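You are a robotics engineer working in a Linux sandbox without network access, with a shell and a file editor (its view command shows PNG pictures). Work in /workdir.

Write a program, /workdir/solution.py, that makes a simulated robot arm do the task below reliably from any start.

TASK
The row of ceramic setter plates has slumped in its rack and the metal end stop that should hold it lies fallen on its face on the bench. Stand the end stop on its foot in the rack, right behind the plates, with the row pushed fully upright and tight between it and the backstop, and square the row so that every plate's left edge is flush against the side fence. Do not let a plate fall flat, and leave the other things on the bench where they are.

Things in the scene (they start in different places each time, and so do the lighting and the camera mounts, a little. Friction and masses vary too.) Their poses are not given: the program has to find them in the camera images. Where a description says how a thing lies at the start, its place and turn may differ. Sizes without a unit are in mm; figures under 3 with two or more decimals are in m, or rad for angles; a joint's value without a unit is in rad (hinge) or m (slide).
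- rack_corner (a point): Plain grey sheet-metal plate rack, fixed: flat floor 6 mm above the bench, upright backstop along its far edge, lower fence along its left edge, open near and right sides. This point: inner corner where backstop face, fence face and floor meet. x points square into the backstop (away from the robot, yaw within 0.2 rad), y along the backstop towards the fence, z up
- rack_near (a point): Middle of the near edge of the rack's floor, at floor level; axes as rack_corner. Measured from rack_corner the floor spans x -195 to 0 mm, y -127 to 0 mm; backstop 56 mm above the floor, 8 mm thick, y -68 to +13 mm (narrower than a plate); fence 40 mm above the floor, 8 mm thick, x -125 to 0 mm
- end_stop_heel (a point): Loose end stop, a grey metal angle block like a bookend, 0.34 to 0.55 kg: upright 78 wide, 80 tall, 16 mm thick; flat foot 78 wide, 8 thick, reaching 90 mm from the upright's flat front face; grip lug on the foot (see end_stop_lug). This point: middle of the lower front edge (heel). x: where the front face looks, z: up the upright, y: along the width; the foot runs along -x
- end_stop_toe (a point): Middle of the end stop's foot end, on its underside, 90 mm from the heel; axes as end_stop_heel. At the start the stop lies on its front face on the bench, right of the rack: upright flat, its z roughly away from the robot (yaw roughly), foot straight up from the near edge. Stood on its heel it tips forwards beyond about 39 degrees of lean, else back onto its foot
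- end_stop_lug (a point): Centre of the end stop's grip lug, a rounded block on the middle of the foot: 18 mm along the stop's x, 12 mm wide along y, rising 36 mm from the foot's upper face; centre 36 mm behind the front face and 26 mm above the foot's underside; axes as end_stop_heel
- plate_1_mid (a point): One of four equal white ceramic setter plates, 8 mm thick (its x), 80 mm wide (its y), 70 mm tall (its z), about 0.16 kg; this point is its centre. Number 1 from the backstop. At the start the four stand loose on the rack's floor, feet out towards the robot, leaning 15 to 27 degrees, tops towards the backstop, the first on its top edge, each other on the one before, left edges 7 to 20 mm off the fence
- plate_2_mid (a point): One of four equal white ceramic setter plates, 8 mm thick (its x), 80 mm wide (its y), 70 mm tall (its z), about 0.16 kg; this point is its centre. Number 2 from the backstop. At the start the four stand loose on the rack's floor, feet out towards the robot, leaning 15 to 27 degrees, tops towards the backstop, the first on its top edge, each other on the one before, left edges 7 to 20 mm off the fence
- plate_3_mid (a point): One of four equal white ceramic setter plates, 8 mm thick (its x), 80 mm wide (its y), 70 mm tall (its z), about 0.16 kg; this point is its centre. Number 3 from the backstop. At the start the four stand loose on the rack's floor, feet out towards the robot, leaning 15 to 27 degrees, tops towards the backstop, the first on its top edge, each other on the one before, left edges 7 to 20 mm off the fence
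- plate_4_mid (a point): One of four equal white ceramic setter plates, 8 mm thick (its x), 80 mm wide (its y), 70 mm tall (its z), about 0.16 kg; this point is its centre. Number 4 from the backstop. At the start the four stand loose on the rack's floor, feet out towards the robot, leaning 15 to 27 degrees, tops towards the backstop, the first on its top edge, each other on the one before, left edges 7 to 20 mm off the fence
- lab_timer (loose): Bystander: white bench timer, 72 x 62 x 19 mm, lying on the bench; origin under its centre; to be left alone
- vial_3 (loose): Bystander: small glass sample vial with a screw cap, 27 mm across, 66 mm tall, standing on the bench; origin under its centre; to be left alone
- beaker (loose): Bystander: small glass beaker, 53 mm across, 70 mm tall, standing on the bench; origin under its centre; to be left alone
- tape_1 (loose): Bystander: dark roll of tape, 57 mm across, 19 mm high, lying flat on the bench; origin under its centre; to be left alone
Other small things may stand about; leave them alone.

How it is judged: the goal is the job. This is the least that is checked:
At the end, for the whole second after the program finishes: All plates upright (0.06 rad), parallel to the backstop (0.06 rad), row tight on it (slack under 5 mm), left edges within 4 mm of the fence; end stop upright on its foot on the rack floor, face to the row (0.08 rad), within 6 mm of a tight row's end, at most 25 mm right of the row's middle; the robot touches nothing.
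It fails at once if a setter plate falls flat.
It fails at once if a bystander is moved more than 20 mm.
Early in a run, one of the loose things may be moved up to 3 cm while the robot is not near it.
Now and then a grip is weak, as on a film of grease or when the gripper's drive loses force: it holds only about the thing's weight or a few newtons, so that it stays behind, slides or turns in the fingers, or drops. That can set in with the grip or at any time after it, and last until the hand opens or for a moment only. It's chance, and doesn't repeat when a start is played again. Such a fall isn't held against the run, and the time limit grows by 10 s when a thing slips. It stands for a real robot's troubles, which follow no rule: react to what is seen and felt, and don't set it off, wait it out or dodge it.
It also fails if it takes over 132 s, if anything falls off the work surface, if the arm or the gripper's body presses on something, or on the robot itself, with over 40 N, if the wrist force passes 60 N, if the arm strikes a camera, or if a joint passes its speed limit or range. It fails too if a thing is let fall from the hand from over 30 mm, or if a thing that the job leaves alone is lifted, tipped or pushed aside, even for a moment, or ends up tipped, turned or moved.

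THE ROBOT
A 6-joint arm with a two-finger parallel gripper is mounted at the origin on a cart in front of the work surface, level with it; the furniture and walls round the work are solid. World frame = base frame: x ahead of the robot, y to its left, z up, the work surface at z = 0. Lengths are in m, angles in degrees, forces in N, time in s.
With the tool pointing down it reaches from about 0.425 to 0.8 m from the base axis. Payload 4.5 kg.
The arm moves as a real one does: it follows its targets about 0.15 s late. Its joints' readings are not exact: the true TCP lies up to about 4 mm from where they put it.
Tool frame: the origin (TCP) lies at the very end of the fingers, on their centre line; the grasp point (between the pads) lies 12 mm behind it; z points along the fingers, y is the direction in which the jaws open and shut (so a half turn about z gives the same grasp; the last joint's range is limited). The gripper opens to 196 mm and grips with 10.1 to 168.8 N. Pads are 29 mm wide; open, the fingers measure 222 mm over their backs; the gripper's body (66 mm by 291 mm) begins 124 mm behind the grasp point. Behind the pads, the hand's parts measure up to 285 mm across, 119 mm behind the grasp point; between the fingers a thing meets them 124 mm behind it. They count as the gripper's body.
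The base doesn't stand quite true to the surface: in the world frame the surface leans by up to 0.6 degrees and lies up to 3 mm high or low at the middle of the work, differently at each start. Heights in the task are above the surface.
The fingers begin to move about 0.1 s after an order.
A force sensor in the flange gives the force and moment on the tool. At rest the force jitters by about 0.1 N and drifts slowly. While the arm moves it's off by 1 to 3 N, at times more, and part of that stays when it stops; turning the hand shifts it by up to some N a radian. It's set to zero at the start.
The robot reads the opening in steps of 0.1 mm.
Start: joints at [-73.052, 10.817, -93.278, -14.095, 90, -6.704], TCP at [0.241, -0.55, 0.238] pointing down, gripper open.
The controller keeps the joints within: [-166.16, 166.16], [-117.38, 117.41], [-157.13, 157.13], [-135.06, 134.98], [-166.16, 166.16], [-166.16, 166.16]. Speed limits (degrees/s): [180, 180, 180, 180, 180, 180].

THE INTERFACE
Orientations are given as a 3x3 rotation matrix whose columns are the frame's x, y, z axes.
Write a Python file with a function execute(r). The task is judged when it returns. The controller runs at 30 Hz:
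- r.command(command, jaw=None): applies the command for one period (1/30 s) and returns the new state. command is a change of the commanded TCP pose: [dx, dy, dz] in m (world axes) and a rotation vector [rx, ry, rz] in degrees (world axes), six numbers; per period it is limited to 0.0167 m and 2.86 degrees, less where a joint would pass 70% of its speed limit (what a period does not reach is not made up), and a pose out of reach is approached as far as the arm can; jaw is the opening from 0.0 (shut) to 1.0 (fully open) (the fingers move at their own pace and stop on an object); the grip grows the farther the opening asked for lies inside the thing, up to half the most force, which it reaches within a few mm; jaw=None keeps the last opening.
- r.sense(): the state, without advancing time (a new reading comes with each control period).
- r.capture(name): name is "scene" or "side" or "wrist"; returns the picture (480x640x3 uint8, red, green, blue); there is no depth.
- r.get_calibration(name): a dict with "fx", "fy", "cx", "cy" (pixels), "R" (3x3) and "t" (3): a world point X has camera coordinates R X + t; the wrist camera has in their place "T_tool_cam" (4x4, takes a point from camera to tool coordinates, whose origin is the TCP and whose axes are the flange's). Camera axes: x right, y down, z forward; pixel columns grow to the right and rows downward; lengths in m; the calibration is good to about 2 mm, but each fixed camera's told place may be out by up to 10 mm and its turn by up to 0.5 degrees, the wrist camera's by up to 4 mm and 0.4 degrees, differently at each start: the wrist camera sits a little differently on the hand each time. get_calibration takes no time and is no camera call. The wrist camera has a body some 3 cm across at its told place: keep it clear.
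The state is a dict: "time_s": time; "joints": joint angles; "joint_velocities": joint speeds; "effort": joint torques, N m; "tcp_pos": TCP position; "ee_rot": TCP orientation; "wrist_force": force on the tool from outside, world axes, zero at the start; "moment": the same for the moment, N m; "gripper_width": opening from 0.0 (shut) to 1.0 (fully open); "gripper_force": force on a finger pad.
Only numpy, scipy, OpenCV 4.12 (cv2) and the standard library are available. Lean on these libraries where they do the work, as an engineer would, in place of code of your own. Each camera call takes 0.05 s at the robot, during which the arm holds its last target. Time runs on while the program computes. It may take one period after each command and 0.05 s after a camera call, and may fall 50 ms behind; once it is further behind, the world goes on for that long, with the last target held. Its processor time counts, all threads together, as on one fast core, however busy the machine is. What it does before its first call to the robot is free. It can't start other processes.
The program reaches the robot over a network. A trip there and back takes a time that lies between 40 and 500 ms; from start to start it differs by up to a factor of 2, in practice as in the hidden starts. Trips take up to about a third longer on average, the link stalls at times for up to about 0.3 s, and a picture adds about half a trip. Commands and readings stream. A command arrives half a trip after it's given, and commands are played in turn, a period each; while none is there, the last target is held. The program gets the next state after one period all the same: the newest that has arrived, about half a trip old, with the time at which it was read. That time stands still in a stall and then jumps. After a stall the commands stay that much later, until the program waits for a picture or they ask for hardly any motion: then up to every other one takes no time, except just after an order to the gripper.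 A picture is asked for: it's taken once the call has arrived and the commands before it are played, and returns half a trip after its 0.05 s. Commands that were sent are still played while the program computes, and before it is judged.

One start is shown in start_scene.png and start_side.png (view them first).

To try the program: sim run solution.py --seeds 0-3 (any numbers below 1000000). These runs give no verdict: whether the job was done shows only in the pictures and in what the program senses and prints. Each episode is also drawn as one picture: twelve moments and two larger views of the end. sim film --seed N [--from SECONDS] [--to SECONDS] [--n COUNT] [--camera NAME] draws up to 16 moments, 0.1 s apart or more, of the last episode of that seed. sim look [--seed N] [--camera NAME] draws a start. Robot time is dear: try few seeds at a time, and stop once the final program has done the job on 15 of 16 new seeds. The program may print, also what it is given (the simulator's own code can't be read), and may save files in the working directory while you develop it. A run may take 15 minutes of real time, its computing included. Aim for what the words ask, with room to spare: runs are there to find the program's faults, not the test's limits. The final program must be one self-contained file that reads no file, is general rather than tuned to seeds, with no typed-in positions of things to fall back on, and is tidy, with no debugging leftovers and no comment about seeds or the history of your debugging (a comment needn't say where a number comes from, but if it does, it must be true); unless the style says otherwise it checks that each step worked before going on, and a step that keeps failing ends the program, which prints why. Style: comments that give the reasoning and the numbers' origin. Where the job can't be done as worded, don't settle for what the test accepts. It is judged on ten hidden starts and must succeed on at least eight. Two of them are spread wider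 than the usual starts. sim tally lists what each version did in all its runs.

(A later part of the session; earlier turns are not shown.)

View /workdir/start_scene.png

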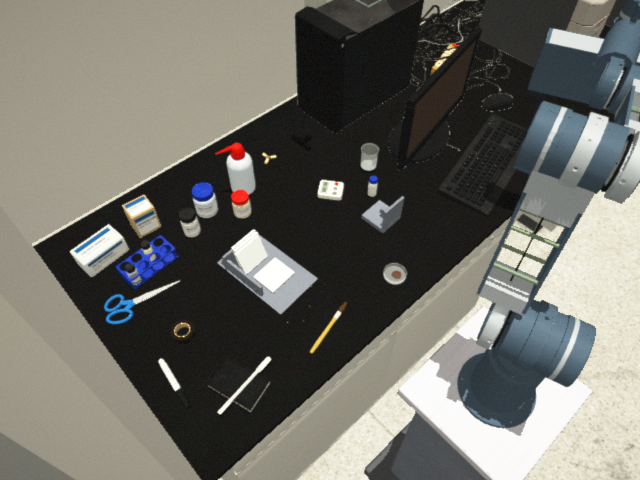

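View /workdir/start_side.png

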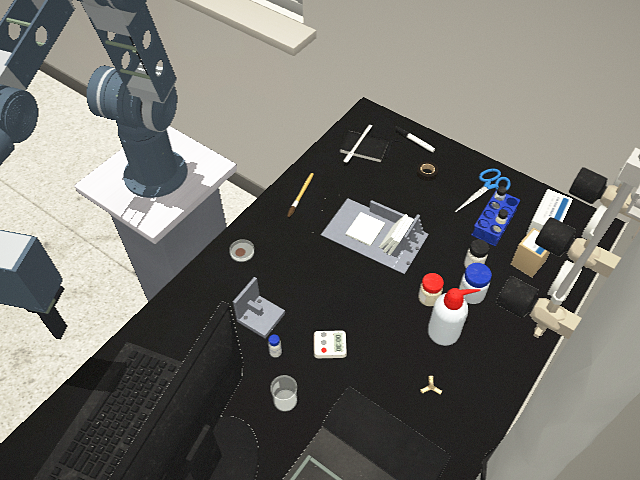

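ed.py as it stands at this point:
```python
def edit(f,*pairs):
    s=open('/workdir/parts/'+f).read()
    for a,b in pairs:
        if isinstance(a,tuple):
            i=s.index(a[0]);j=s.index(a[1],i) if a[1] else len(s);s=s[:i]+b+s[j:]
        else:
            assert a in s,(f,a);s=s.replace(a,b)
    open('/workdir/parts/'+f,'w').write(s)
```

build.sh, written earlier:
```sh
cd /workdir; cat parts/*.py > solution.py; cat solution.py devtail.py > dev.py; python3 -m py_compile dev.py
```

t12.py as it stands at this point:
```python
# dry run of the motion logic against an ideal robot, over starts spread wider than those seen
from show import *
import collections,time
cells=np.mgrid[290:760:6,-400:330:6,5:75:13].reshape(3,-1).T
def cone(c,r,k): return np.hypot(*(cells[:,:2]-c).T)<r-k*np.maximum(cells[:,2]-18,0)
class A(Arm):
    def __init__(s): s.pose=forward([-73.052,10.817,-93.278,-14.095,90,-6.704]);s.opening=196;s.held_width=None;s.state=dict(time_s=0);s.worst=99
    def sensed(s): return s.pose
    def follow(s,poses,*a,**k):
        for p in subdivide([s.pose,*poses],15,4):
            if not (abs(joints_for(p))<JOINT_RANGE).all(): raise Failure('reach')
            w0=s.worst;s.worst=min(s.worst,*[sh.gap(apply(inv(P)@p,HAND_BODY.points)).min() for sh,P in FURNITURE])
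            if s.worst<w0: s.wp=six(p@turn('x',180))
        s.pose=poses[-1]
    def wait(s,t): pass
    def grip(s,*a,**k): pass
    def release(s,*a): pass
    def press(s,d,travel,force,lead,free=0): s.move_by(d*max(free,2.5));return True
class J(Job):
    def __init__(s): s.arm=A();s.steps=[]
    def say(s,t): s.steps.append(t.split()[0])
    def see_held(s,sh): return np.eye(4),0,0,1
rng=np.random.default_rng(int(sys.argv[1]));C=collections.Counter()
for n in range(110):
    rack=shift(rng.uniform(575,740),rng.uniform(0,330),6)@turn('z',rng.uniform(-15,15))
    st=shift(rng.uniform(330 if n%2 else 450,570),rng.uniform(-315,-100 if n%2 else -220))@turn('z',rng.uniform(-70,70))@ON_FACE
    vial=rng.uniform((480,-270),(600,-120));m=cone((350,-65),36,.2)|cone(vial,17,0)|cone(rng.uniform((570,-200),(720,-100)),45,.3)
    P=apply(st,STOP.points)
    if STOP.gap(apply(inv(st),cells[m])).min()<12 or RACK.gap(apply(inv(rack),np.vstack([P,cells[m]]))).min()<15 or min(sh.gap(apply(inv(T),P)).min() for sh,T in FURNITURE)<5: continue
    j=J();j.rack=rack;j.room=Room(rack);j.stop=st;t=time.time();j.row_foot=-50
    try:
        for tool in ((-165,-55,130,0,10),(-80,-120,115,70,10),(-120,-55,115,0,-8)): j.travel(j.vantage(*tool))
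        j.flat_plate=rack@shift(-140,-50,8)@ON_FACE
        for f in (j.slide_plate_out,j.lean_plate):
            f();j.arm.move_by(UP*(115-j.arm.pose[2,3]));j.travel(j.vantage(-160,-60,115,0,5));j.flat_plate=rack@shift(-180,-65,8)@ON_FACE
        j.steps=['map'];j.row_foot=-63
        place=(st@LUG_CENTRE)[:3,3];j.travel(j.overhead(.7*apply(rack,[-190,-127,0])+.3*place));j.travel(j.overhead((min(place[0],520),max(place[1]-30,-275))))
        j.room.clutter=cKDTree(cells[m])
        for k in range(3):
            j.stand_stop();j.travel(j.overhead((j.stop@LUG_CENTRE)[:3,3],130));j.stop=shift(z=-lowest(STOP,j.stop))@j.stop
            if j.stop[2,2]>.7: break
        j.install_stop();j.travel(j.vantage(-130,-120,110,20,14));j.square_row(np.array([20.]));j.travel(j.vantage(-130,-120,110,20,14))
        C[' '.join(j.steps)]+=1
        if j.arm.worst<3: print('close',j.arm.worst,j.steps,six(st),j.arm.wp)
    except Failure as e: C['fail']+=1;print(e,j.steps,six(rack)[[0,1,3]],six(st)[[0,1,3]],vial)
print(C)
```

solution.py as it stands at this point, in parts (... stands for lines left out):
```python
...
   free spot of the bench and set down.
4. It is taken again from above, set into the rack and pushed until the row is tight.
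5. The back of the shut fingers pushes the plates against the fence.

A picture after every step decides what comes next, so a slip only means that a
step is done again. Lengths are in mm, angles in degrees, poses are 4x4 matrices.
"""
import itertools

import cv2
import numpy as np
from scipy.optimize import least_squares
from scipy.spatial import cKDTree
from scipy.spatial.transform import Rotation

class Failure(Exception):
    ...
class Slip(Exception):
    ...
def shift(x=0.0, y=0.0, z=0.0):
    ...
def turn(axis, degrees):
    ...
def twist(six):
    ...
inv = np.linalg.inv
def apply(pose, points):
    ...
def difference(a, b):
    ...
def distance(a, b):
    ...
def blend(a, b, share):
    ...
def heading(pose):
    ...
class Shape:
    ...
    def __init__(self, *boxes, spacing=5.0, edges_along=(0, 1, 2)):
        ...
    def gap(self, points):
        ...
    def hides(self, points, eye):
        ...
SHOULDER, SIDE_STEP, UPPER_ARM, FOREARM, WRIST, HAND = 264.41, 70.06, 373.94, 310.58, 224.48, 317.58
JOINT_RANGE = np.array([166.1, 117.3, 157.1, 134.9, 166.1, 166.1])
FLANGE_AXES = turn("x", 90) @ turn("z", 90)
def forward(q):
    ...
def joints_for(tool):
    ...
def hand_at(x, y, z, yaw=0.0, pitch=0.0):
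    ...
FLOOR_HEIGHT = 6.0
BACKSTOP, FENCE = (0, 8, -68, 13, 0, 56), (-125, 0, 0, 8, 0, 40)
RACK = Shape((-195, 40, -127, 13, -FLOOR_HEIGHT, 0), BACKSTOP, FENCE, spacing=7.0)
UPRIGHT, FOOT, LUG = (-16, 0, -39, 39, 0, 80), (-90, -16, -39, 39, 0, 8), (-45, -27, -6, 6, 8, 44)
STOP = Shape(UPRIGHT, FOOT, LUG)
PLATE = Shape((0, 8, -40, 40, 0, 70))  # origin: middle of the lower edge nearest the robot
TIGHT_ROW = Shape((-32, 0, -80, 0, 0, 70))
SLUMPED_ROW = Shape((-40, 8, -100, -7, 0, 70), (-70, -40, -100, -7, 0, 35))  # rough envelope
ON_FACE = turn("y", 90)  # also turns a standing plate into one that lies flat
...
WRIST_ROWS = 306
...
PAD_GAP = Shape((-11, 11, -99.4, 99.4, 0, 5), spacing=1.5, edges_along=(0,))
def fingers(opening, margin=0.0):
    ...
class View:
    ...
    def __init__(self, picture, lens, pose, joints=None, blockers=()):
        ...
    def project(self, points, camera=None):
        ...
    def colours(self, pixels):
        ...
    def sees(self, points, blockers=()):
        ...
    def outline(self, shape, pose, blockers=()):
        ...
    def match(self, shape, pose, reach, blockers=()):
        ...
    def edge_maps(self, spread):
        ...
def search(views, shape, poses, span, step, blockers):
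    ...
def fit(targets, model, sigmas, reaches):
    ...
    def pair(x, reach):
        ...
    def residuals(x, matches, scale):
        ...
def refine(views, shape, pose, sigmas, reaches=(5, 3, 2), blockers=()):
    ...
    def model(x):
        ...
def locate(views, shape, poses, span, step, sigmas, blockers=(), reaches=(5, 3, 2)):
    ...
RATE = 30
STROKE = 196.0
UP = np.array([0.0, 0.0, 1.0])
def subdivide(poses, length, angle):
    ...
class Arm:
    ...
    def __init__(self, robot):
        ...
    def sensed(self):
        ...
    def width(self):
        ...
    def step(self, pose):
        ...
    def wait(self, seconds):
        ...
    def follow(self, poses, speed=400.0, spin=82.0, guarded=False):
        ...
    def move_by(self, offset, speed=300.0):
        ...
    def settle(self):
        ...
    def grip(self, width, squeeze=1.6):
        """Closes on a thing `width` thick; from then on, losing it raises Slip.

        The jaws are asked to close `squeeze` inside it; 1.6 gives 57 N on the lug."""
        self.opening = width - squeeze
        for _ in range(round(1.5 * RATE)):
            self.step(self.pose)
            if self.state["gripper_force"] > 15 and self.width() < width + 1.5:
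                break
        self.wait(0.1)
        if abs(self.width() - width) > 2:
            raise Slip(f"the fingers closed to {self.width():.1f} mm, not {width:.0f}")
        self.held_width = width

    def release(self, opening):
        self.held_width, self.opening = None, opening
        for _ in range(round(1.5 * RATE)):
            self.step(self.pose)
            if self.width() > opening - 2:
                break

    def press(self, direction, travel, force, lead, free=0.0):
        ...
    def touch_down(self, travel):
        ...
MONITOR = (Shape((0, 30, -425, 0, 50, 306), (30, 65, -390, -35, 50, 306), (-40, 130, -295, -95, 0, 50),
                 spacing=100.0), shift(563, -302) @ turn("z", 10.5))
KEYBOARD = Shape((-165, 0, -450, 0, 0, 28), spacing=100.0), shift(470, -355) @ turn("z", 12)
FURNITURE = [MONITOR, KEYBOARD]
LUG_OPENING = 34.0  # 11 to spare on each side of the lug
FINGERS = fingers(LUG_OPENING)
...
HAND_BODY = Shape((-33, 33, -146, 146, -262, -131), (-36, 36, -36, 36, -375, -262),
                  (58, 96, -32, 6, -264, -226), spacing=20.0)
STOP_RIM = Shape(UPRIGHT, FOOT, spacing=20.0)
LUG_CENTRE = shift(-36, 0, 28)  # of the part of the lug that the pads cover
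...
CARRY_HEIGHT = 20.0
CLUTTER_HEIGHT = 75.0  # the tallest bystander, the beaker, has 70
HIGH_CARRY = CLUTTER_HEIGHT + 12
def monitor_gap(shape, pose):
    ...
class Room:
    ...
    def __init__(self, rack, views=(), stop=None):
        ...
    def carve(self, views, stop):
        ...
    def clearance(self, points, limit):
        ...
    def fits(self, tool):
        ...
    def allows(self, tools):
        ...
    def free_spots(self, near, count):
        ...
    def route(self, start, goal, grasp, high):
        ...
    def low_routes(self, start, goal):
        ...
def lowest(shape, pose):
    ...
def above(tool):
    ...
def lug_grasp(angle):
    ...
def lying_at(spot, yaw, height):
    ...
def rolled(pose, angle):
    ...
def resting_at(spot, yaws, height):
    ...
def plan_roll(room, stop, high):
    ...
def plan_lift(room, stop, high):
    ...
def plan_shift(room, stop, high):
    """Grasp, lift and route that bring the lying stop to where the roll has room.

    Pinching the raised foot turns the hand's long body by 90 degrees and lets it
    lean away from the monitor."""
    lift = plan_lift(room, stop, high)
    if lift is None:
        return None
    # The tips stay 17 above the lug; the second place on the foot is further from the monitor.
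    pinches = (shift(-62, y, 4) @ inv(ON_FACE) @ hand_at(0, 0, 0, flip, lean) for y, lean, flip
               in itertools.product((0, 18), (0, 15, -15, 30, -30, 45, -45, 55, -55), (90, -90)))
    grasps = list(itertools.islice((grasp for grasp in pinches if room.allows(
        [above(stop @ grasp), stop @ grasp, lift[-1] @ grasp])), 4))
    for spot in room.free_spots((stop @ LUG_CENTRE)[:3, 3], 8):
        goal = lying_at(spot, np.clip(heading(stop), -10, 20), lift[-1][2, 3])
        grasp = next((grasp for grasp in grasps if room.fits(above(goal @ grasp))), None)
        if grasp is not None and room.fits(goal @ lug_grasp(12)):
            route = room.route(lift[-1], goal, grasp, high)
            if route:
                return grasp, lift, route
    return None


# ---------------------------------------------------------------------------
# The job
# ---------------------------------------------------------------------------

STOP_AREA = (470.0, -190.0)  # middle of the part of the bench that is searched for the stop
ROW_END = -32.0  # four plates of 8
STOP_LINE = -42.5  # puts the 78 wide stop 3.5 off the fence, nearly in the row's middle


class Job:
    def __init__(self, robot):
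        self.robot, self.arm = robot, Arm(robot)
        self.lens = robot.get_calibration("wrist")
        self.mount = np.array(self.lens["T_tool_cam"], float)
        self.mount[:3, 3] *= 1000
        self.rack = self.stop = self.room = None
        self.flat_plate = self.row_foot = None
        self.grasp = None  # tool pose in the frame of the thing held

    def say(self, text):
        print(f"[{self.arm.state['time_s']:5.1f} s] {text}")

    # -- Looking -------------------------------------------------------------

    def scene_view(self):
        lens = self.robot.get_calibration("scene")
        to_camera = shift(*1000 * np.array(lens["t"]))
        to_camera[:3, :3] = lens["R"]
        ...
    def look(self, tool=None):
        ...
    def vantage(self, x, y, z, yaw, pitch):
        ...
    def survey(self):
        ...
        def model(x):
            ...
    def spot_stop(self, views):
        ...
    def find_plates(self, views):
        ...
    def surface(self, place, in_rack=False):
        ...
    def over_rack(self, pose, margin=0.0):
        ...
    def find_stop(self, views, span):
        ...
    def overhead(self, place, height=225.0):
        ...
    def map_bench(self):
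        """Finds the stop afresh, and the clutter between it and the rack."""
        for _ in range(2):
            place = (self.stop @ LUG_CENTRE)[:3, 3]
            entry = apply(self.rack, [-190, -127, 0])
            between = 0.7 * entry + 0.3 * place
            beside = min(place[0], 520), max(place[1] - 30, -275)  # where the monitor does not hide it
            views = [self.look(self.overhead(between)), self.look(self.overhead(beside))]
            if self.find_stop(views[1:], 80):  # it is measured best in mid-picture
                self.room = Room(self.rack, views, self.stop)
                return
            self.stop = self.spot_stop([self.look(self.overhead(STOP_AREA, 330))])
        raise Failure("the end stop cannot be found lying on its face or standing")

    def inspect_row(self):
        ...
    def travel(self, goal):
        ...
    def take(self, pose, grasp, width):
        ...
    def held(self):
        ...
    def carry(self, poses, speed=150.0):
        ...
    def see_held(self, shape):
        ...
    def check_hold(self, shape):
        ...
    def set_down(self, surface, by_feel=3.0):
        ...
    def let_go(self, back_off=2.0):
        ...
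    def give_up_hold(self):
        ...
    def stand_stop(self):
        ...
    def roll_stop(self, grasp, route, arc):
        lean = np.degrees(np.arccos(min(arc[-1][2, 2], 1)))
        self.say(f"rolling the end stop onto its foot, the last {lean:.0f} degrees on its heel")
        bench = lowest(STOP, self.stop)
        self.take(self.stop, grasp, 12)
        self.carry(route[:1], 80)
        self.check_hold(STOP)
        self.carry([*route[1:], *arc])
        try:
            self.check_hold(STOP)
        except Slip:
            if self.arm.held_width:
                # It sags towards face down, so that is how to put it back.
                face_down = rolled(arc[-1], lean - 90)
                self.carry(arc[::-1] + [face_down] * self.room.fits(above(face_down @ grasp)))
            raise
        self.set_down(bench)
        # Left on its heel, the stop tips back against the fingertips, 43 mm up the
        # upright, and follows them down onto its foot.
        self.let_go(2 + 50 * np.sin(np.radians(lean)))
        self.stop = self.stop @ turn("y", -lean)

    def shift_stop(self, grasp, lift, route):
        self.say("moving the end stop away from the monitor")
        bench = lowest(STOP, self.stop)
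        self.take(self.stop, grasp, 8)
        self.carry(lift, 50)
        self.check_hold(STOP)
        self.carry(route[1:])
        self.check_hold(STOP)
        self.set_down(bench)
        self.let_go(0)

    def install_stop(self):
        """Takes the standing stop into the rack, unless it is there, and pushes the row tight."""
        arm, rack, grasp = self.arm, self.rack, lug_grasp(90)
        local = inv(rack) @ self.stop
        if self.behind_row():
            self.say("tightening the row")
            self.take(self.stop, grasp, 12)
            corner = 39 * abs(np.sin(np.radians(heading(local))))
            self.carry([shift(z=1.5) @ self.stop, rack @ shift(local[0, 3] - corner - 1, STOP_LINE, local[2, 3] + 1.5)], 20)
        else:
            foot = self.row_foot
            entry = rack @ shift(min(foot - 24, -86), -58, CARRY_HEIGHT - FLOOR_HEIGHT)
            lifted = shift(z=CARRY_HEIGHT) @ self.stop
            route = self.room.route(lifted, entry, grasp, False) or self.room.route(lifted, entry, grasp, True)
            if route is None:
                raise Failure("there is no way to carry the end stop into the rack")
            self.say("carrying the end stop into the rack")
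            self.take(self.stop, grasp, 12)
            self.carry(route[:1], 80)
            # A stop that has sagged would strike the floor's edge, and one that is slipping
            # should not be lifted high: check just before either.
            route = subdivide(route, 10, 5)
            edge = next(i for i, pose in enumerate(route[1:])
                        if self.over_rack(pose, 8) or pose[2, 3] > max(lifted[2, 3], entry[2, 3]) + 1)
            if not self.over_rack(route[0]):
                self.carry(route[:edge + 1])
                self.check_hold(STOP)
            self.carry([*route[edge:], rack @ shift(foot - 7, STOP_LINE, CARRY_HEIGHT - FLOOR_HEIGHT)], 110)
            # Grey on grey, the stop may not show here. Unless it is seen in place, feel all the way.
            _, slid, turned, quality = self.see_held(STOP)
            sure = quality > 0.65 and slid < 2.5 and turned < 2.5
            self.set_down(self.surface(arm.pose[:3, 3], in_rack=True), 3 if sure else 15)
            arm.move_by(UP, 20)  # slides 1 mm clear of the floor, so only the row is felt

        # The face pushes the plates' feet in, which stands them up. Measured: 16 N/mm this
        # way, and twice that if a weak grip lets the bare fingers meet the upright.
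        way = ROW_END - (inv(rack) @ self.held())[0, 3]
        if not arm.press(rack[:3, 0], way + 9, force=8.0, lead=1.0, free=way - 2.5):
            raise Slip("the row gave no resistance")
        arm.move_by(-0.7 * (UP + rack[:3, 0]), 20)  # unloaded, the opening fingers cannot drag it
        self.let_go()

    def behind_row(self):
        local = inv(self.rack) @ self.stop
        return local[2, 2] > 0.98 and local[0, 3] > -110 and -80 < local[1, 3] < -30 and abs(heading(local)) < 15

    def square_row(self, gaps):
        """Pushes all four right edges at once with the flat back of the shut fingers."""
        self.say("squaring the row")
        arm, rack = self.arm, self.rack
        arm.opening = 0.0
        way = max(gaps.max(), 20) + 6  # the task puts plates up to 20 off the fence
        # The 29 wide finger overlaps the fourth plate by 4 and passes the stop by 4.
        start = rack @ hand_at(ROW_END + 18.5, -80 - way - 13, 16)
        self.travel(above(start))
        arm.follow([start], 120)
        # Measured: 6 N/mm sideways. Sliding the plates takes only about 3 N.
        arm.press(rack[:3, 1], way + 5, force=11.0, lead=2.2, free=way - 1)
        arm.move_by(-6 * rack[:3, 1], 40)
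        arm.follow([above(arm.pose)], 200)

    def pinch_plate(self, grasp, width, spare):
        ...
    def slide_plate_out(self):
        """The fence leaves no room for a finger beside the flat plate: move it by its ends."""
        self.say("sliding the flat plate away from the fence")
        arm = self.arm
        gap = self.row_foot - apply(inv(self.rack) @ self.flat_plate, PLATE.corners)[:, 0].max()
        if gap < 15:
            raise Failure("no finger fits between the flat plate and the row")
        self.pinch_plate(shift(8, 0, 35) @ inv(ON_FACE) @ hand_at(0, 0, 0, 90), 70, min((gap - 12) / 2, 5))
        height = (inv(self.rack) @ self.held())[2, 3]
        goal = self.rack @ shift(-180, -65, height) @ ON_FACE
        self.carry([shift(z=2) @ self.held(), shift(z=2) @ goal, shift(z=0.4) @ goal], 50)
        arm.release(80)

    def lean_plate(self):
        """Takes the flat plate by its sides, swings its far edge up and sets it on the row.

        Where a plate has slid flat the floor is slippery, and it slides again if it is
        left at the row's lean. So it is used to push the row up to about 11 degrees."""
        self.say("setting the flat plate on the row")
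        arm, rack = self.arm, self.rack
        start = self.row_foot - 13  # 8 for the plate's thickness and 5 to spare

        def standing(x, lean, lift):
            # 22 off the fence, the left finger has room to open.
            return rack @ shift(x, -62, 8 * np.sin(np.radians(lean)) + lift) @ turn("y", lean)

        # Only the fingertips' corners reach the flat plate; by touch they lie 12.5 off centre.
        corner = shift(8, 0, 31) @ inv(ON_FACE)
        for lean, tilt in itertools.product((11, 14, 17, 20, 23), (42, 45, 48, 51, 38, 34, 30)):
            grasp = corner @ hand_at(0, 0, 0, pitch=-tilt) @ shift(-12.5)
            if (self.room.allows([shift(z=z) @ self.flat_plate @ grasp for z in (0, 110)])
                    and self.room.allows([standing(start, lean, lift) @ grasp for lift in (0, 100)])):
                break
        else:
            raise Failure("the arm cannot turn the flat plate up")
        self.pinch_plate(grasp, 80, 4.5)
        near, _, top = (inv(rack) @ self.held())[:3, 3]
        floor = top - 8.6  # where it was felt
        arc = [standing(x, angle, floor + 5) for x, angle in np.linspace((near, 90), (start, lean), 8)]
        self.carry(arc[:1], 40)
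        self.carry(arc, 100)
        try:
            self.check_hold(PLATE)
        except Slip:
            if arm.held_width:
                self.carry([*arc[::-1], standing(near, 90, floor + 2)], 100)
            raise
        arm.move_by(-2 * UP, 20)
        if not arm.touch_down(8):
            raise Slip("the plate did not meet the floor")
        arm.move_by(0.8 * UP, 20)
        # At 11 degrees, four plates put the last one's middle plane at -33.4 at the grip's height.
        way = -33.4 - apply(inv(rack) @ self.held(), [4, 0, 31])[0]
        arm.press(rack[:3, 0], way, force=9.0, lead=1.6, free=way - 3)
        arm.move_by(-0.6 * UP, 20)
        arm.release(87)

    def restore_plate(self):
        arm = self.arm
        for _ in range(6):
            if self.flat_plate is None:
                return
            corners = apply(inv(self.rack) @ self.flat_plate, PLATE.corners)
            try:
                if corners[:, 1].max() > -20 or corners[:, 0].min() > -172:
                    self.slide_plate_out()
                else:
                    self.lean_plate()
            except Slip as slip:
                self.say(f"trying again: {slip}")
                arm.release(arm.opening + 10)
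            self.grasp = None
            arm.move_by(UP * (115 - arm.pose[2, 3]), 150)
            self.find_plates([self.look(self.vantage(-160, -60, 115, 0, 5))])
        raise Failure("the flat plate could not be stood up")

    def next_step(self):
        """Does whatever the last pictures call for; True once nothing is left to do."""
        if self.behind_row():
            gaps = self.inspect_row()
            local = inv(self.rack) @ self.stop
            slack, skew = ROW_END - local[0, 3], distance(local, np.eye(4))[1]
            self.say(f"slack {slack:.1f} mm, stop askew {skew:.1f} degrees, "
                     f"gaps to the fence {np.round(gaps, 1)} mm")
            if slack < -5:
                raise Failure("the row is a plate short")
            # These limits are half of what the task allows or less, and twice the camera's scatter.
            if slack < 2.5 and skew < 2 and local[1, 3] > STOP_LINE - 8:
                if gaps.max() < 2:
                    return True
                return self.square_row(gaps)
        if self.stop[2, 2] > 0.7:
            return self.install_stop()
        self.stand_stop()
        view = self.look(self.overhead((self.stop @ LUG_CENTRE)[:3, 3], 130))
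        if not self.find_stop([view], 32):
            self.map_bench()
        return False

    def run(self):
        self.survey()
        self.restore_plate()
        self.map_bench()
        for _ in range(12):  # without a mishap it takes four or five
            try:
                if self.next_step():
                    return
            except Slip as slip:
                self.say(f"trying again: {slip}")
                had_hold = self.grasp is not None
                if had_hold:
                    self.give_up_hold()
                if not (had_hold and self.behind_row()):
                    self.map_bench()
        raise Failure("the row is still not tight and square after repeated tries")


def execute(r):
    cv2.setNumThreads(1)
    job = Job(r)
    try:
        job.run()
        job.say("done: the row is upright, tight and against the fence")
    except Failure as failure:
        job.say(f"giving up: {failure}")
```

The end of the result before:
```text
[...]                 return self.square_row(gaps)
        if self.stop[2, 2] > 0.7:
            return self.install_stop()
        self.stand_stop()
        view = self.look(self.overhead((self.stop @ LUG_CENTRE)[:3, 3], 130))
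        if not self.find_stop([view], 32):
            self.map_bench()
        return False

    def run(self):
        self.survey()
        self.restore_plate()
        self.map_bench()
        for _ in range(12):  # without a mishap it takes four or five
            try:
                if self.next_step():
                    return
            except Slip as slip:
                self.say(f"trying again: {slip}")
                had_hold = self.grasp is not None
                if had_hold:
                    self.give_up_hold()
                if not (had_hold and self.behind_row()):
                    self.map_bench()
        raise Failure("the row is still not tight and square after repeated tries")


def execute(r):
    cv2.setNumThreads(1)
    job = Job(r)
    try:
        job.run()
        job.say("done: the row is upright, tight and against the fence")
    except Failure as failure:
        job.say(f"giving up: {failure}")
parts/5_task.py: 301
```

```bash
cd /workdir; python3 - <<'E'
from ed import edit
edit('1_geom.py',('import itertools\n','import collections\nimport itertools\n'))
edit('3_arm.py',(('        self.opening = width - squeeze','    def release'),'''        was_open = self.opening
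        for _ in range(2):
            self.opening = width - squeeze
            for _ in range(round(1.5 * RATE)):
                self.step(self.pose)
                if self.state["gripper_force"] > 15 and abs(self.width() - width) < 2:
                    self.held_width = width
                    self.wait(0.1)
                    return
            self.release(was_open)  # nothing there, or too weak a grip to lift with
        raise Slip("the fingers got no firm grip")

'''))
edit('5_task.py',
('''        self.grasp = None  # tool pose in the frame of the thing held
''','''        self.grasp = None  # tool pose in the frame of the thing held
        self.tries = collections.Counter()
'''),
('''    # -- Looking''','''    def begin(self, step, tries=4):
        """Announces a step; one that has to be done too often ends the program."""
        self.tries[step] += 1
        if self.tries[step] > tries:
            raise Failure(f"{step} has not worked in {tries} tries")
        self.say(step)

    # -- Looking'''),
('self.say(f"rolling the end stop onto its foot, the last {lean:.0f} degrees on its heel")','self.begin("rolling the end stop onto its foot")'),
('self.say("moving the end stop away from the monitor")','self.begin("moving the end stop to a roomier place")'),
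('self.say("squaring the row")','self.begin("squaring the row", tries=3)'),
('self.say("sliding','self.begin("sliding'),('self.say("setting','self.begin("setting'),
(('    def install_stop','    def behind_row'),'''    def bring_stop_in(self):
        """Carries the standing stop to just before the row, 1 mm above the rack's floor."""
        self.begin("carrying the end stop into the rack")
        arm, rack, grasp = self.arm, self.rack, lug_grasp(90)
        hover = CARRY_HEIGHT - FLOOR_HEIGHT
        # The route ends 16 or more from the row's envelope and the fence; the rest is straight.
        entry = rack @ shift(min(self.row_foot - 24, -86), -58, hover)
        lifted = shift(z=CARRY_HEIGHT) @ self.stop
        route = self.room.route(lifted, entry, grasp, False) or self.room.route(lifted, entry, grasp, True)
        if route is None:
            raise Failure("there is no way to carry the end stop into the rack")
        self.take(self.stop, grasp, 12)
        self.carry(route[:1], 80)
        # A stop that has sagged would strike the floor's edge, and one that is slipping
        # should not be lifted high: check just before either.
        route = subdivide(route, 10, 5)
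        edge = next(i for i, pose in enumerate(route[1:])
                    if self.over_rack(pose, 8) or pose[2, 3] > max(lifted[2, 3], entry[2, 3]) + 1)
        if not self.over_rack(route[0]):
            self.carry(route[:edge + 1])
            self.check_hold(STOP)
        self.carry([*route[edge:], rack @ shift(self.row_foot - 7, STOP_LINE, hover)], 110)
        # Grey on grey, the stop may not show here. Unless it is seen in place, feel all the way.
        _, slid, turned, quality = self.see_held(STOP)
        sure = quality > 0.65 and slid < 2.5 and turned < 2.5
        self.set_down(self.surface(arm.pose[:3, 3], in_rack=True), 3 if sure else hover + 1)
        arm.move_by(UP, 20)  # clear of the floor, only the row is felt

    def retake_stop(self):
        """Takes the stop where it stands in the rack and lines it up, just off the floor."""
        self.begin("taking the end stop again to tighten the row", tries=3)
        local = inv(self.rack) @ self.stop
        self.take(self.stop, lug_grasp(90), 12)
        back = 1 + 39 * abs(np.sin(np.radians(heading(local))))  # room for its corners to swing
        self.carry([shift(z=1.5) @ self.stop,
                    self.rack @ shift(local[0, 3] - back, STOP_LINE, local[2, 3] + 1.5)], 20)

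    def push_row(self):
        """The stop's face pushes the plates' feet in, which stands them up, until they resist."""
        self.say("pushing the row tight")
        ahead = self.rack[:3, 0]
        way = ROW_END - (inv(self.rack) @ self.held())[0, 3]
        # Measured: raising the plates takes 2 N, and the arm gives 16 N/mm this way. If a weak
        # grip lets the bare fingers slide on to the upright, that is 5.5 mm more and twice as stiff.
        if not self.arm.press(ahead, way + 9, force=8.0, lead=1.0, free=way - 2.5):
            raise Slip("the row gave no resistance")
        self.arm.move_by(-0.7 * (UP + ahead), 20)  # unloaded, the opening fingers cannot drag it
        self.let_go()

'''),
('''        for _ in range(6):
            if self.flat_plate is None:
                return
''','''        while self.flat_plate is not None:
'''),
('''        raise Failure("the flat plate could not be stood up")
''',''),
('''    def restore_plate(self):
''','''    def restore_plate(self):
        """Puts a plate that lies flat in the rack back in the row."""
'''),
(('    def next_step','def execute'),'''    def next_step(self):
        """Does whatever the last pictures call for; True once nothing is left to do."""
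        if self.behind_row():
            gaps = self.inspect_row()
            local = inv(self.rack) @ self.stop
            slack, skew = ROW_END - local[0, 3], distance(local, np.eye(4))[1]
            self.say(f"slack {slack:.1f} mm, stop askew {skew:.1f} degrees, "
                     f"gaps to the fence {np.round(gaps, 1)} mm")
            if slack < -5:
                raise Failure("the row is a plate short")
            # These limits are about half of what the task allows, and twice the camera's scatter.
            if slack < 2.5 and skew < 2 and local[1, 3] > STOP_LINE - 8:
                if gaps.max() < 2:
                    return True
                self.square_row(gaps)
            elif self.behind_row():
                self.retake_stop()
                self.push_row()
        elif self.stop[2, 2] > 0.7:
            self.bring_stop_in()
            self.push_row()
        else:
            self.stand_stop()
            view = self.look(self.overhead((self.stop @ LUG_CENTRE)[:3, 3], 130))
            if not self.find_stop([view], 32):
                self.map_bench()
        return False

    def run(self):
        self.survey()
        self.restore_plate()
        self.map_bench()
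        for _ in range(14):  # without a mishap it takes four or five
            try:
                if self.next_step():
                    return
            except Slip as slip:
                self.say(f"trying again: {slip}")
                had_hold = self.grasp is not None
                if had_hold:
                    self.give_up_hold()
                if not (had_hold and self.behind_row()):
                    self.map_bench()
        raise Failure("the row is still not tight and square after repeated tries")


'''),
('''        if RACK''' if False else '''        entry = apply(self.rack, [-190, -127, 0])
''','''        entry = apply(self.rack, [-190, -127, 0])  # the floor's near right corner
'''))
E
sed -i 's/j.install_stop()/j.bring_stop_in();j.push_row()/; s/s.arm=A();s.steps=\[\]/s.arm=A();s.steps=[];s.tries=collections.Counter()/' t12.py; sh build.sh; python3 -m pyflakes solution.py 2>&1 | head; OMP_NUM_THREADS=1 python3 t12.py 9 & sim run dev.py --seeds 65 | grep -v locate; wait; sim run solution.py --seeds 1000-1003
```

```text
the hand has no room to take the end stop ['map'] [648.67 129.86   1.27] [ 529.03 -312.22   -7.35] [ 492.98 -171.78]
the hand has no room to take the end stop ['map'] [602.19 262.33   3.75] [ 538.52 -293.3   -33.42] [ 584.88 -212.35]
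Counter({'map rolling carrying pushing squaring': 22, 'map moving rolling carrying pushing squaring': 16, 'fail': 2})
seed 65: ran (81.02 s, 1.97 s of it while the program computed)
  peaks (forces smoothed over 0.04 s; joint_speed as a share of its limit): {'wrist_N': 18.93, 'joint_speed': 0.55}
  printed:
       8.7 bundle [  5.03 -10.64   0.67  -0.41  -0.09  -0.72   0.02  -2.49   0.72  -0.1    0.03   0.19] 0.94
    [ 13.3 s] moving the end stop to a roomier place
       18.8 refine [9] STOP [ 2.8  2.   0.6  0.6  0.4 -0. ] 0.98 grip 59 7.8 [ 0.2  0.8 -5.9]
       20.9 refine [10] STOP [ 2.  -0.1  0.6  0.4  0.2 -0.5] 0.97 grip 59 7.8 [ 0.6  0.8 -5. ]
       21.4    26.3 press [-0. -0. -1.] True moved 7.6 of 10.0 tcp [-182.4 -504.1   54.3]
    [ 30.6 s] rolling the end stop onto its foot
       34.8 refine [12] STOP [-1.   0.5 -1.5 -0.   0.1  2.4] 0.99 grip 57 11.7 [ 1.5 -2.4 -5.3]
       38.4 refine [13] STOP [ 2.5 -0.1 -0.8 -0.3  0.1 -1.7] 0.96 grip 57 11.7 [ 4.5 -2.2 -5.8]
       39.0    43.2 press [-0. -0. -1.] True moved 6.6 of 10.0 tcp [-155.7 -452.    21.8]
    [ 47.7 s] carrying the end stop into the rack
       54.3 refine [15] STOP [-0.3  0.3 -2.  -0.1 -0.4  0.1] 0.95 grip 56 11.7 [ 3.3 -3.1 -4.7]
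       57.0 refine [16] STOP [ 1.3  0.3 -0.9 -0.3  0.3 -1. ] 0.75 grip 56 11.7 [ 1.1 -3.2 -5.1]
       57.4    60.6 press [-0. -0. -1.] True moved 4.8 of 10.0 tcp [-105.7  -43.    20.4]
    [ 61.0 s] pushing the row tight
       61.0    66.1 press [ 1.  -0.1  0. ] True moved 38.1 of 46.9 tcp [-67.6 -43.   21.4]
       70.2 refine [17] RACK [ 0.3 -0.3 -0.  -0.1  0.   0. ] 0.96 grip 0 120.0 [ 3.3 -2.4 -0.2]
    [ 70.2 s] slack -0.3 mm, stop askew 0.4 degrees, gaps to the fence [12.  19.8 13.8 14.2] mm
    [ 70.2 s] squaring the row
       72.2    76.2 press [ 0.1  1.  -0. ] True moved 25.7 of 31.0 tcp [-13.5 -93.3  16. ]
       79.3 refine [18] RACK [ 0.1 -0.   0.  -0.   0.   0. ] 0.91 grip 0 120.0 [ 2.9 -2.9 -0.2]
    [ 79.3 s] slack -0.7 mm, stop askew 0.4 degrees, gaps to the fence [-0.2 -0.2 -0.2 -0.2] mm
    [ 79.3 s] done: the row is upright, tight and against the fence
       press peaks [13, 14, 13, 16, 19] tag 660_246
seed 65 drawn, picture: /workdir/pics/film_15_65.png
1 run
seed 1000: ran (73.41 s, 1.78 s of it while the program computed)
  peaks (forces smoothed over 0.04 s; joint_speed as a share of its limit): {'wrist_N': 21.9, 'joint_speed': 0.55}
  printed:
    [ 13.7 s] rolling the end stop onto its foot
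    [ 30.3 s] carrying the end stop into the rack
    [ 41.7 s] pushing the row tight
    [ 50.6 s] slack 5.5 mm, stop askew 0.7 degrees, gaps to the fence [17.5  8.8  7.2 12. ] mm
    [ 50.6 s] taking the end stop again to tighten the row
    [ 53.9 s] pushing the row tight
    [ 61.9 s] slack -0.6 mm, stop askew 0.6 degrees, gaps to the fence [17.5  8.8  7.5 12. ] mm
    [ 61.9 s] squaring the row
    [ 71.8 s] slack -0.4 mm, stop askew 0.7 degrees, gaps to the fence [-0.2 -0.2 -0.2 -0.2] mm
    [ 71.8 s] done: the row is upright, tight and against the fence
seed 1001: ran (58.48 s, 1.85 s of it while the program computed)
  peaks (forces smoothed over 0.04 s; joint_speed as a share of its limit): {'wrist_N': 24.38, 'joint_speed': 0.55}
  printed:
    [ 11.9 s] rolling the end stop onto its foot
    [ 27.9 s] carrying the end stop into the rack
    [ 39.9 s] pushing the row tight
    [ 48.0 s] slack -0.6 mm, stop askew 0.8 degrees, gaps to the fence [17.2 17.5 16.8  8.5] mm
    [ 48.0 s] squaring the row
    [ 56.9 s] slack -0.6 mm, stop askew 0.8 degrees, gaps to the fence [-0.2 -0.2  0.   0. ] mm
    [ 56.9 s] done: the row is upright, tight and against the fence
seed 1002: ran (92.32 s, 3.48 s of it while the program computed)
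  peaks (forces smoothed over 0.04 s; joint_speed as a share of its limit): {'wrist_N': 21.12, 'joint_speed': 0.53}
  printed:
    [ 12.3 s] rolling the end stop onto its foot
    [ 17.6 s] trying again: it has moved in the fingers
    [ 27.3 s] moving the end stop to a roomier place
    [ 43.4 s] rolling the end stop onto its foot
    [ 59.7 s] carrying the end stop into the rack
    [ 71.8 s] pushing the row tight
    [ 81.0 s] slack -1.0 mm, stop askew 0.4 degrees, gaps to the fence [12.8 14.8  7.2 10. ] mm
    [ 81.0 s] squaring the row
    [ 90.7 s] slack -1.0 mm, stop askew 0.4 degrees, gaps to the fence [-0.2 -0.2 -0.2 -0.2] mm
    [ 90.7 s] done: the row is upright, tight and against the fence
seed 1003: ran (30.94 s, 1.5 s of it while the program computed)
  peaks (forces smoothed over 0.04 s; joint_speed as a share of its limit): {'wrist_N': 12.66, 'joint_speed': 0.54}
  printed:
    [ 12.3 s] rolling the end stop onto its foot
    [ 29.3 s] carrying the end stop into the rack
    [ 29.3 s] giving up: there is no way to carry the end stop into the rack
seed 1000 drawn, picture: /workdir/pics/film_19_1000.png
seed 1001 drawn, picture: /workdir/pics/film_19_1001.png
seed 1002 drawn, picture: /workdir/pics/film_19_1002.png
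seed 1003 drawn, picture: /workdir/pics/film_19_1003.png
4 run
```

```bash
cd /workdir; cp pics/film_19_1002.png z2.png; sim film --seed 1002 --from 15 --to 21 --n 12 --camera wrist; sim film --seed 1000 --from 42 --to 49 --n 12 --camera wrist; sim run dev.py --seeds 1003,1002,1000
```

```text
picture: /workdir/pics/part_2_1002.png
picture: /workdir/pics/part_3_1000.png
seed 1003: ran (31.03 s, 1.49 s of it while the program computed)
  peaks (forces smoothed over 0.04 s; joint_speed as a share of its limit): {'wrist_N': 13.28, 'joint_speed': 0.54}
  printed:
       0.0 locate [0] RACK [625.6  73.4   6.1   3.6   0.   -0.2] 0.93
       0.0 locate [0] STOP [ 418.2 -198.1   -0.4   40.7    0.    90.1] 0.87
       8.6 bundle [ 9.   -1.48  0.44 -0.18  0.54 -0.37 -2.7  -2.86 -2.01  0.06  0.29  0.59] 0.92
       8.6 locate [1, 2] PLATE ('rel', array([-133.9,  -41. ,    8.1,    0.2,   -0. ,   90. ])) 0.38
       8.6 locate [1, 2] PLATE ('rel', array([-63.2, -53.2,   4.1,   0.1,   0.1,  26.6])) 0.82
       12.4 locate [8] STOP [ 441.5 -226.5    1.8   41.3   -0.2   90.1] 1.0
    [ 12.4 s] rolling the end stop onto its foot
       17.5 refine [9] STOP [ 1.1  0.5 -0.3 -0.3  0.   1.2] 0.91 grip 56 11.7 [ 1.   1.8 -5.6]
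       20.5 refine [10] STOP [-0.4 -0.1 -0.5  0.1 -0.   0.4] 0.99 grip 56 11.7 [-4.1 -3.2 -6.7]
       21.2    24.9 press [-0. -0. -1.] True moved 6.1 of 10.0 tcp [-201.3 -263.4   15.1]
       29.3 locate [11] STOP [ 469.1 -178.5    0.8   51.7   -0.1    0.1] 0.97
    [ 29.3 s] carrying the end stop into the rack
    [ 29.3 s] giving up: there is no way to carry the end stop into the rack
       press peaks [17] tag 634_72
seed 1002: ran (92.66 s, 3.59 s of it while the program computed)
  peaks (forces smoothed over 0.04 s; joint_speed as a share of its limit): {'wrist_N': 20.85, 'joint_speed': 0.53}
  printed:
       0.0 locate [0] RACK [694.9 136.5   6.   -1.9  -0.1  -0.1] 0.92
       0.0 locate [0] STOP [ 472.8 -220.6   -0.3  -31.2   -0.1   90. ] 0.9
       8.3 bundle [11.11 -9.27  0.39 -0.41  0.52 -1.3  -1.95 -2.33  1.93  0.25  0.15  0.23] 0.92
       8.3 locate [1, 2] PLATE ('rel', array([-166.8,  -45.6,    8. ,   -1.3,   -0. ,   90. ])) 0.42
       8.3 locate [1, 2] PLATE ('rel', array([-63.3, -49.2,   4.2,  -0.1,  -0.2,  26.7])) 0.97
       12.3 locate [8] STOP [ 503.4 -228.7    3.4  -30.9   -0.1   90. ] 0.98
       high route
    [ 12.3 s] rolling the end stop onto its foot
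       17.6 refine [9] STOP [-2.9  0.6 -0.2 -0.1  0.2  4.7] 0.97 grip 57 11.7 [ 0.1  1.8 -6. ]
    [ 17.6 s] trying again: it has moved in the fingers
       17.6    21.6 press [-0. -0. -1.] False moved 19.5 of 19.5 tcp [-157.6 -379.3   14.2]
       27.3 locate [11] STOP [ 502.8 -228.9    3.4  -31.3   -0.2   90. ] 1.0
       high route
    [ 27.3 s] moving the end stop to a roomier place
       33.2 refine [12] STOP [0.7 0.6 0.6 0.3 0.1 0.1] 1.0 grip 59 7.8 [-3.1 -2.1 -4.7]
       35.8 refine [13] STOP [-0.7  0.3 -0.1  0.1  0.3  0.2] 0.95 grip 59 7.8 [-1.6 -1.4 -3.9]
       36.3    39.0 press [-0. -0. -1.] True moved 3.1 of 10.0 tcp [-237.7 -327.1   54.1]
       43.4 locate [14] STOP [ 447.6 -186.     3.7  -10.4   -0.3   90.2] 1.0
    [ 43.4 s] rolling the end stop onto its foot
       47.5 refine [15] STOP [-0.8  0.6 -0.6 -0.1  0.2  2. ] 0.99 grip 57 11.7 [-1.3  3.8 -6.2]
       51.1 refine [16] STOP [ 0.4 -0.1 -0.9 -0.4  0.1  0.1] 0.93 grip 57 11.7 [-3.5  5.4 -1.8]
       51.7    55.2 press [-0. -0. -1.] True moved 4.8 of 10.0 tcp [-192.2 -276.6   23.7]
       59.9 locate [17] STOP [ 516.8 -125.4    3.5   39.7   -0.2    0.3] 1.0
    [ 59.9 s] carrying the end stop into the rack
       65.2 refine [18] STOP [-0.5  0.4 -2.1 -0.2 -0.2  0.4] 1.0 grip 56 11.7 [-1.7  4.5 -5.1]
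       67.9 refine [19] STOP [-2.3 -0.6 -1.2 -0.2 -0.1  1.8] 0.9 grip 56 11.7 [-1.2  3.9 -5.4]
       68.3    71.4 press [-0. -0. -1.] True moved 4.0 of 10.0 tcp [-105.9  -43.    21.5]
    [ 71.8 s] pushing the row tight
       71.8    77.0 press [ 1.  -0.1 -0. ] True moved 39.1 of 47.2 tcp [-66.9 -43.   22.5]
       81.0 refine [20] RACK [ 0.3 -0.   0.  -0.  -0.   0. ] 0.95 grip 0 120.0 [-0.8  5.6  1.1]
       81.0 locate [20] STOP ('rel', array([-30.8, -42.5,  -2.3,  -0.2,   0.3,  -0. ])) 0.95
    [ 81.0 s] slack -0.9 mm, stop askew 0.4 degrees, gaps to the fence [12.8 14.8  7.2 10. ] mm
    [ 81.0 s] squaring the row
       82.9    87.7 press [ 0.1  1.  -0. ] True moved 25.5 of 31.0 tcp [-13.5 -93.5  16. ]
       91.0 refine [21] RACK [ 0.3  0.1  0.  -0.  -0.   0. ] 0.92 grip 0 120.0 [-1.2  5.3  0.7]
       91.0 locate [21] STOP ('rel', array([-30.7, -42.3,  -2.2,  -0.2,   0.3,  -0. ])) 0.95
    [ 91.0 s] slack -1.0 mm, stop askew 0.4 degrees, gaps to the fence [-0.2 -0.2 -0.2 -0.2] mm
    [ 91.0 s] done: the row is upright, tight and against the fence
       press peaks [7, 13, 11, 12, 19, 13] tag 705_126
seed 1000: ran (64.93 s, 1.76 s of it while the program computed)
  peaks (forces smoothed over 0.04 s; joint_speed as a share of its limit): {'wrist_N': 23.18, 'joint_speed': 0.55}
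  printed:
       0.0 locate [0] RACK [706.6 145.1   6.3  -6.6  -0.2  -0. ] 0.92
       0.0 locate [0] STOP [ 428.8 -183.8    0.1   23.5   -0.    89.9] 0.88
       9.2 bundle [-4.01  4.58 -1.4  -0.42 -0.22 -0.62 -2.01 -1.97  0.34 -0.22  0.11  0.33] 0.94
       9.2 locate [1, 2] PLATE ('rel', array([-132.7,  -40.8,    8. ,   -0.1,   -0. ,   90. ])) 0.5
       9.2 locate [1, 2] PLATE ('rel', array([-63.2, -51.9,   3.4,  -0. ,   0.1,  26.8])) 0.94
       13.5 locate [8] STOP [ 449.4 -178.8   -0.4   21.    -0.2   89.8] 1.0
    [ 13.5 s] rolling the end stop onto its foot
       18.8 refine [9] STOP [-1.3  0.2 -1.  -0.5 -0.1  1.4] 0.99 grip 57 11.7 [-2.6  5.6 -6.8]
       22.0 refine [10] STOP [-0.  -0.2 -0.7 -0.3 -0.   0. ] 1.0 grip 57 11.7 [-10.5   1.3  -5.3]
       22.8    25.7 press [-0. -0. -1.] True moved 3.3 of 10.0 tcp [-180.3 -346.6   17.5]
       30.3 locate [11] STOP [ 504.  -153.3    0.1   39.6   -0.5    0.1] 1.0
    [ 30.3 s] carrying the end stop into the rack
       36.4 refine [12] STOP [-0.3  0.4 -0.4  0.  -0.5  0.1] 0.98 grip 56 11.7 [-2.6  3.5 -4.2]
       39.0 refine [13] STOP [-0.2  0.1 -0.2 -0.1 -0.2  0.2] 0.97 grip 56 11.7 [-3.   3.9 -4. ]
       39.4    43.0 press [-0. -0. -1.] True moved 3.9 of 10.0 tcp [-106.1  -43.    20.2]
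    [ 43.2 s] pushing the row tight
       43.2    49.1 press [ 1.  -0.1  0. ] True moved 38.7 of 47.3 tcp [-67.3 -43.   21.2]
       53.2 refine [14] RACK [ 0.3 -0.2  0.  -0.  -0.   0. ] 0.96 grip 0 120.0 [-5.4  4.7 -0.5]
       53.2 locate [14] STOP ('rel', array([-31.4, -42.1,  -1.2,   0.3,   0.6,   0. ])) 0.98
    [ 53.2 s] slack -0.3 mm, stop askew 0.7 degrees, gaps to the fence [17.5  8.8  7.2 12.2] mm
    [ 53.2 s] squaring the row
       55.3    60.0 press [ 0.1  1.  -0. ] True moved 25.0 of 31.0 tcp [-13.5 -94.   16. ]
       63.1 refine [15] RACK [ 0.2 -0.1  0.  -0.  -0.   0. ] 0.91 grip 0 120.0 [-5.6  4.9 -0.1]
       63.1 locate [15] STOP ('rel', array([-31.3, -42. ,  -1.9,   0.2,   0.5,   0.1])) 0.98
    [ 63.1 s] slack -0.6 mm, stop askew 0.6 degrees, gaps to the fence [-0.2 -0.2 -0.2 -0.2] mm
    [ 63.1 s] done: the row is upright, tight and against the fence
       press peaks [12, 13, 20, 18] tag 703_150
seed 1000 drawn, picture: /workdir/pics/film_22_1000.png
seed 1002 drawn, picture: /workdir/pics/film_22_1002.png
seed 1003 drawn, picture: /workdir/pics/film_22_1003.png
3 run
```

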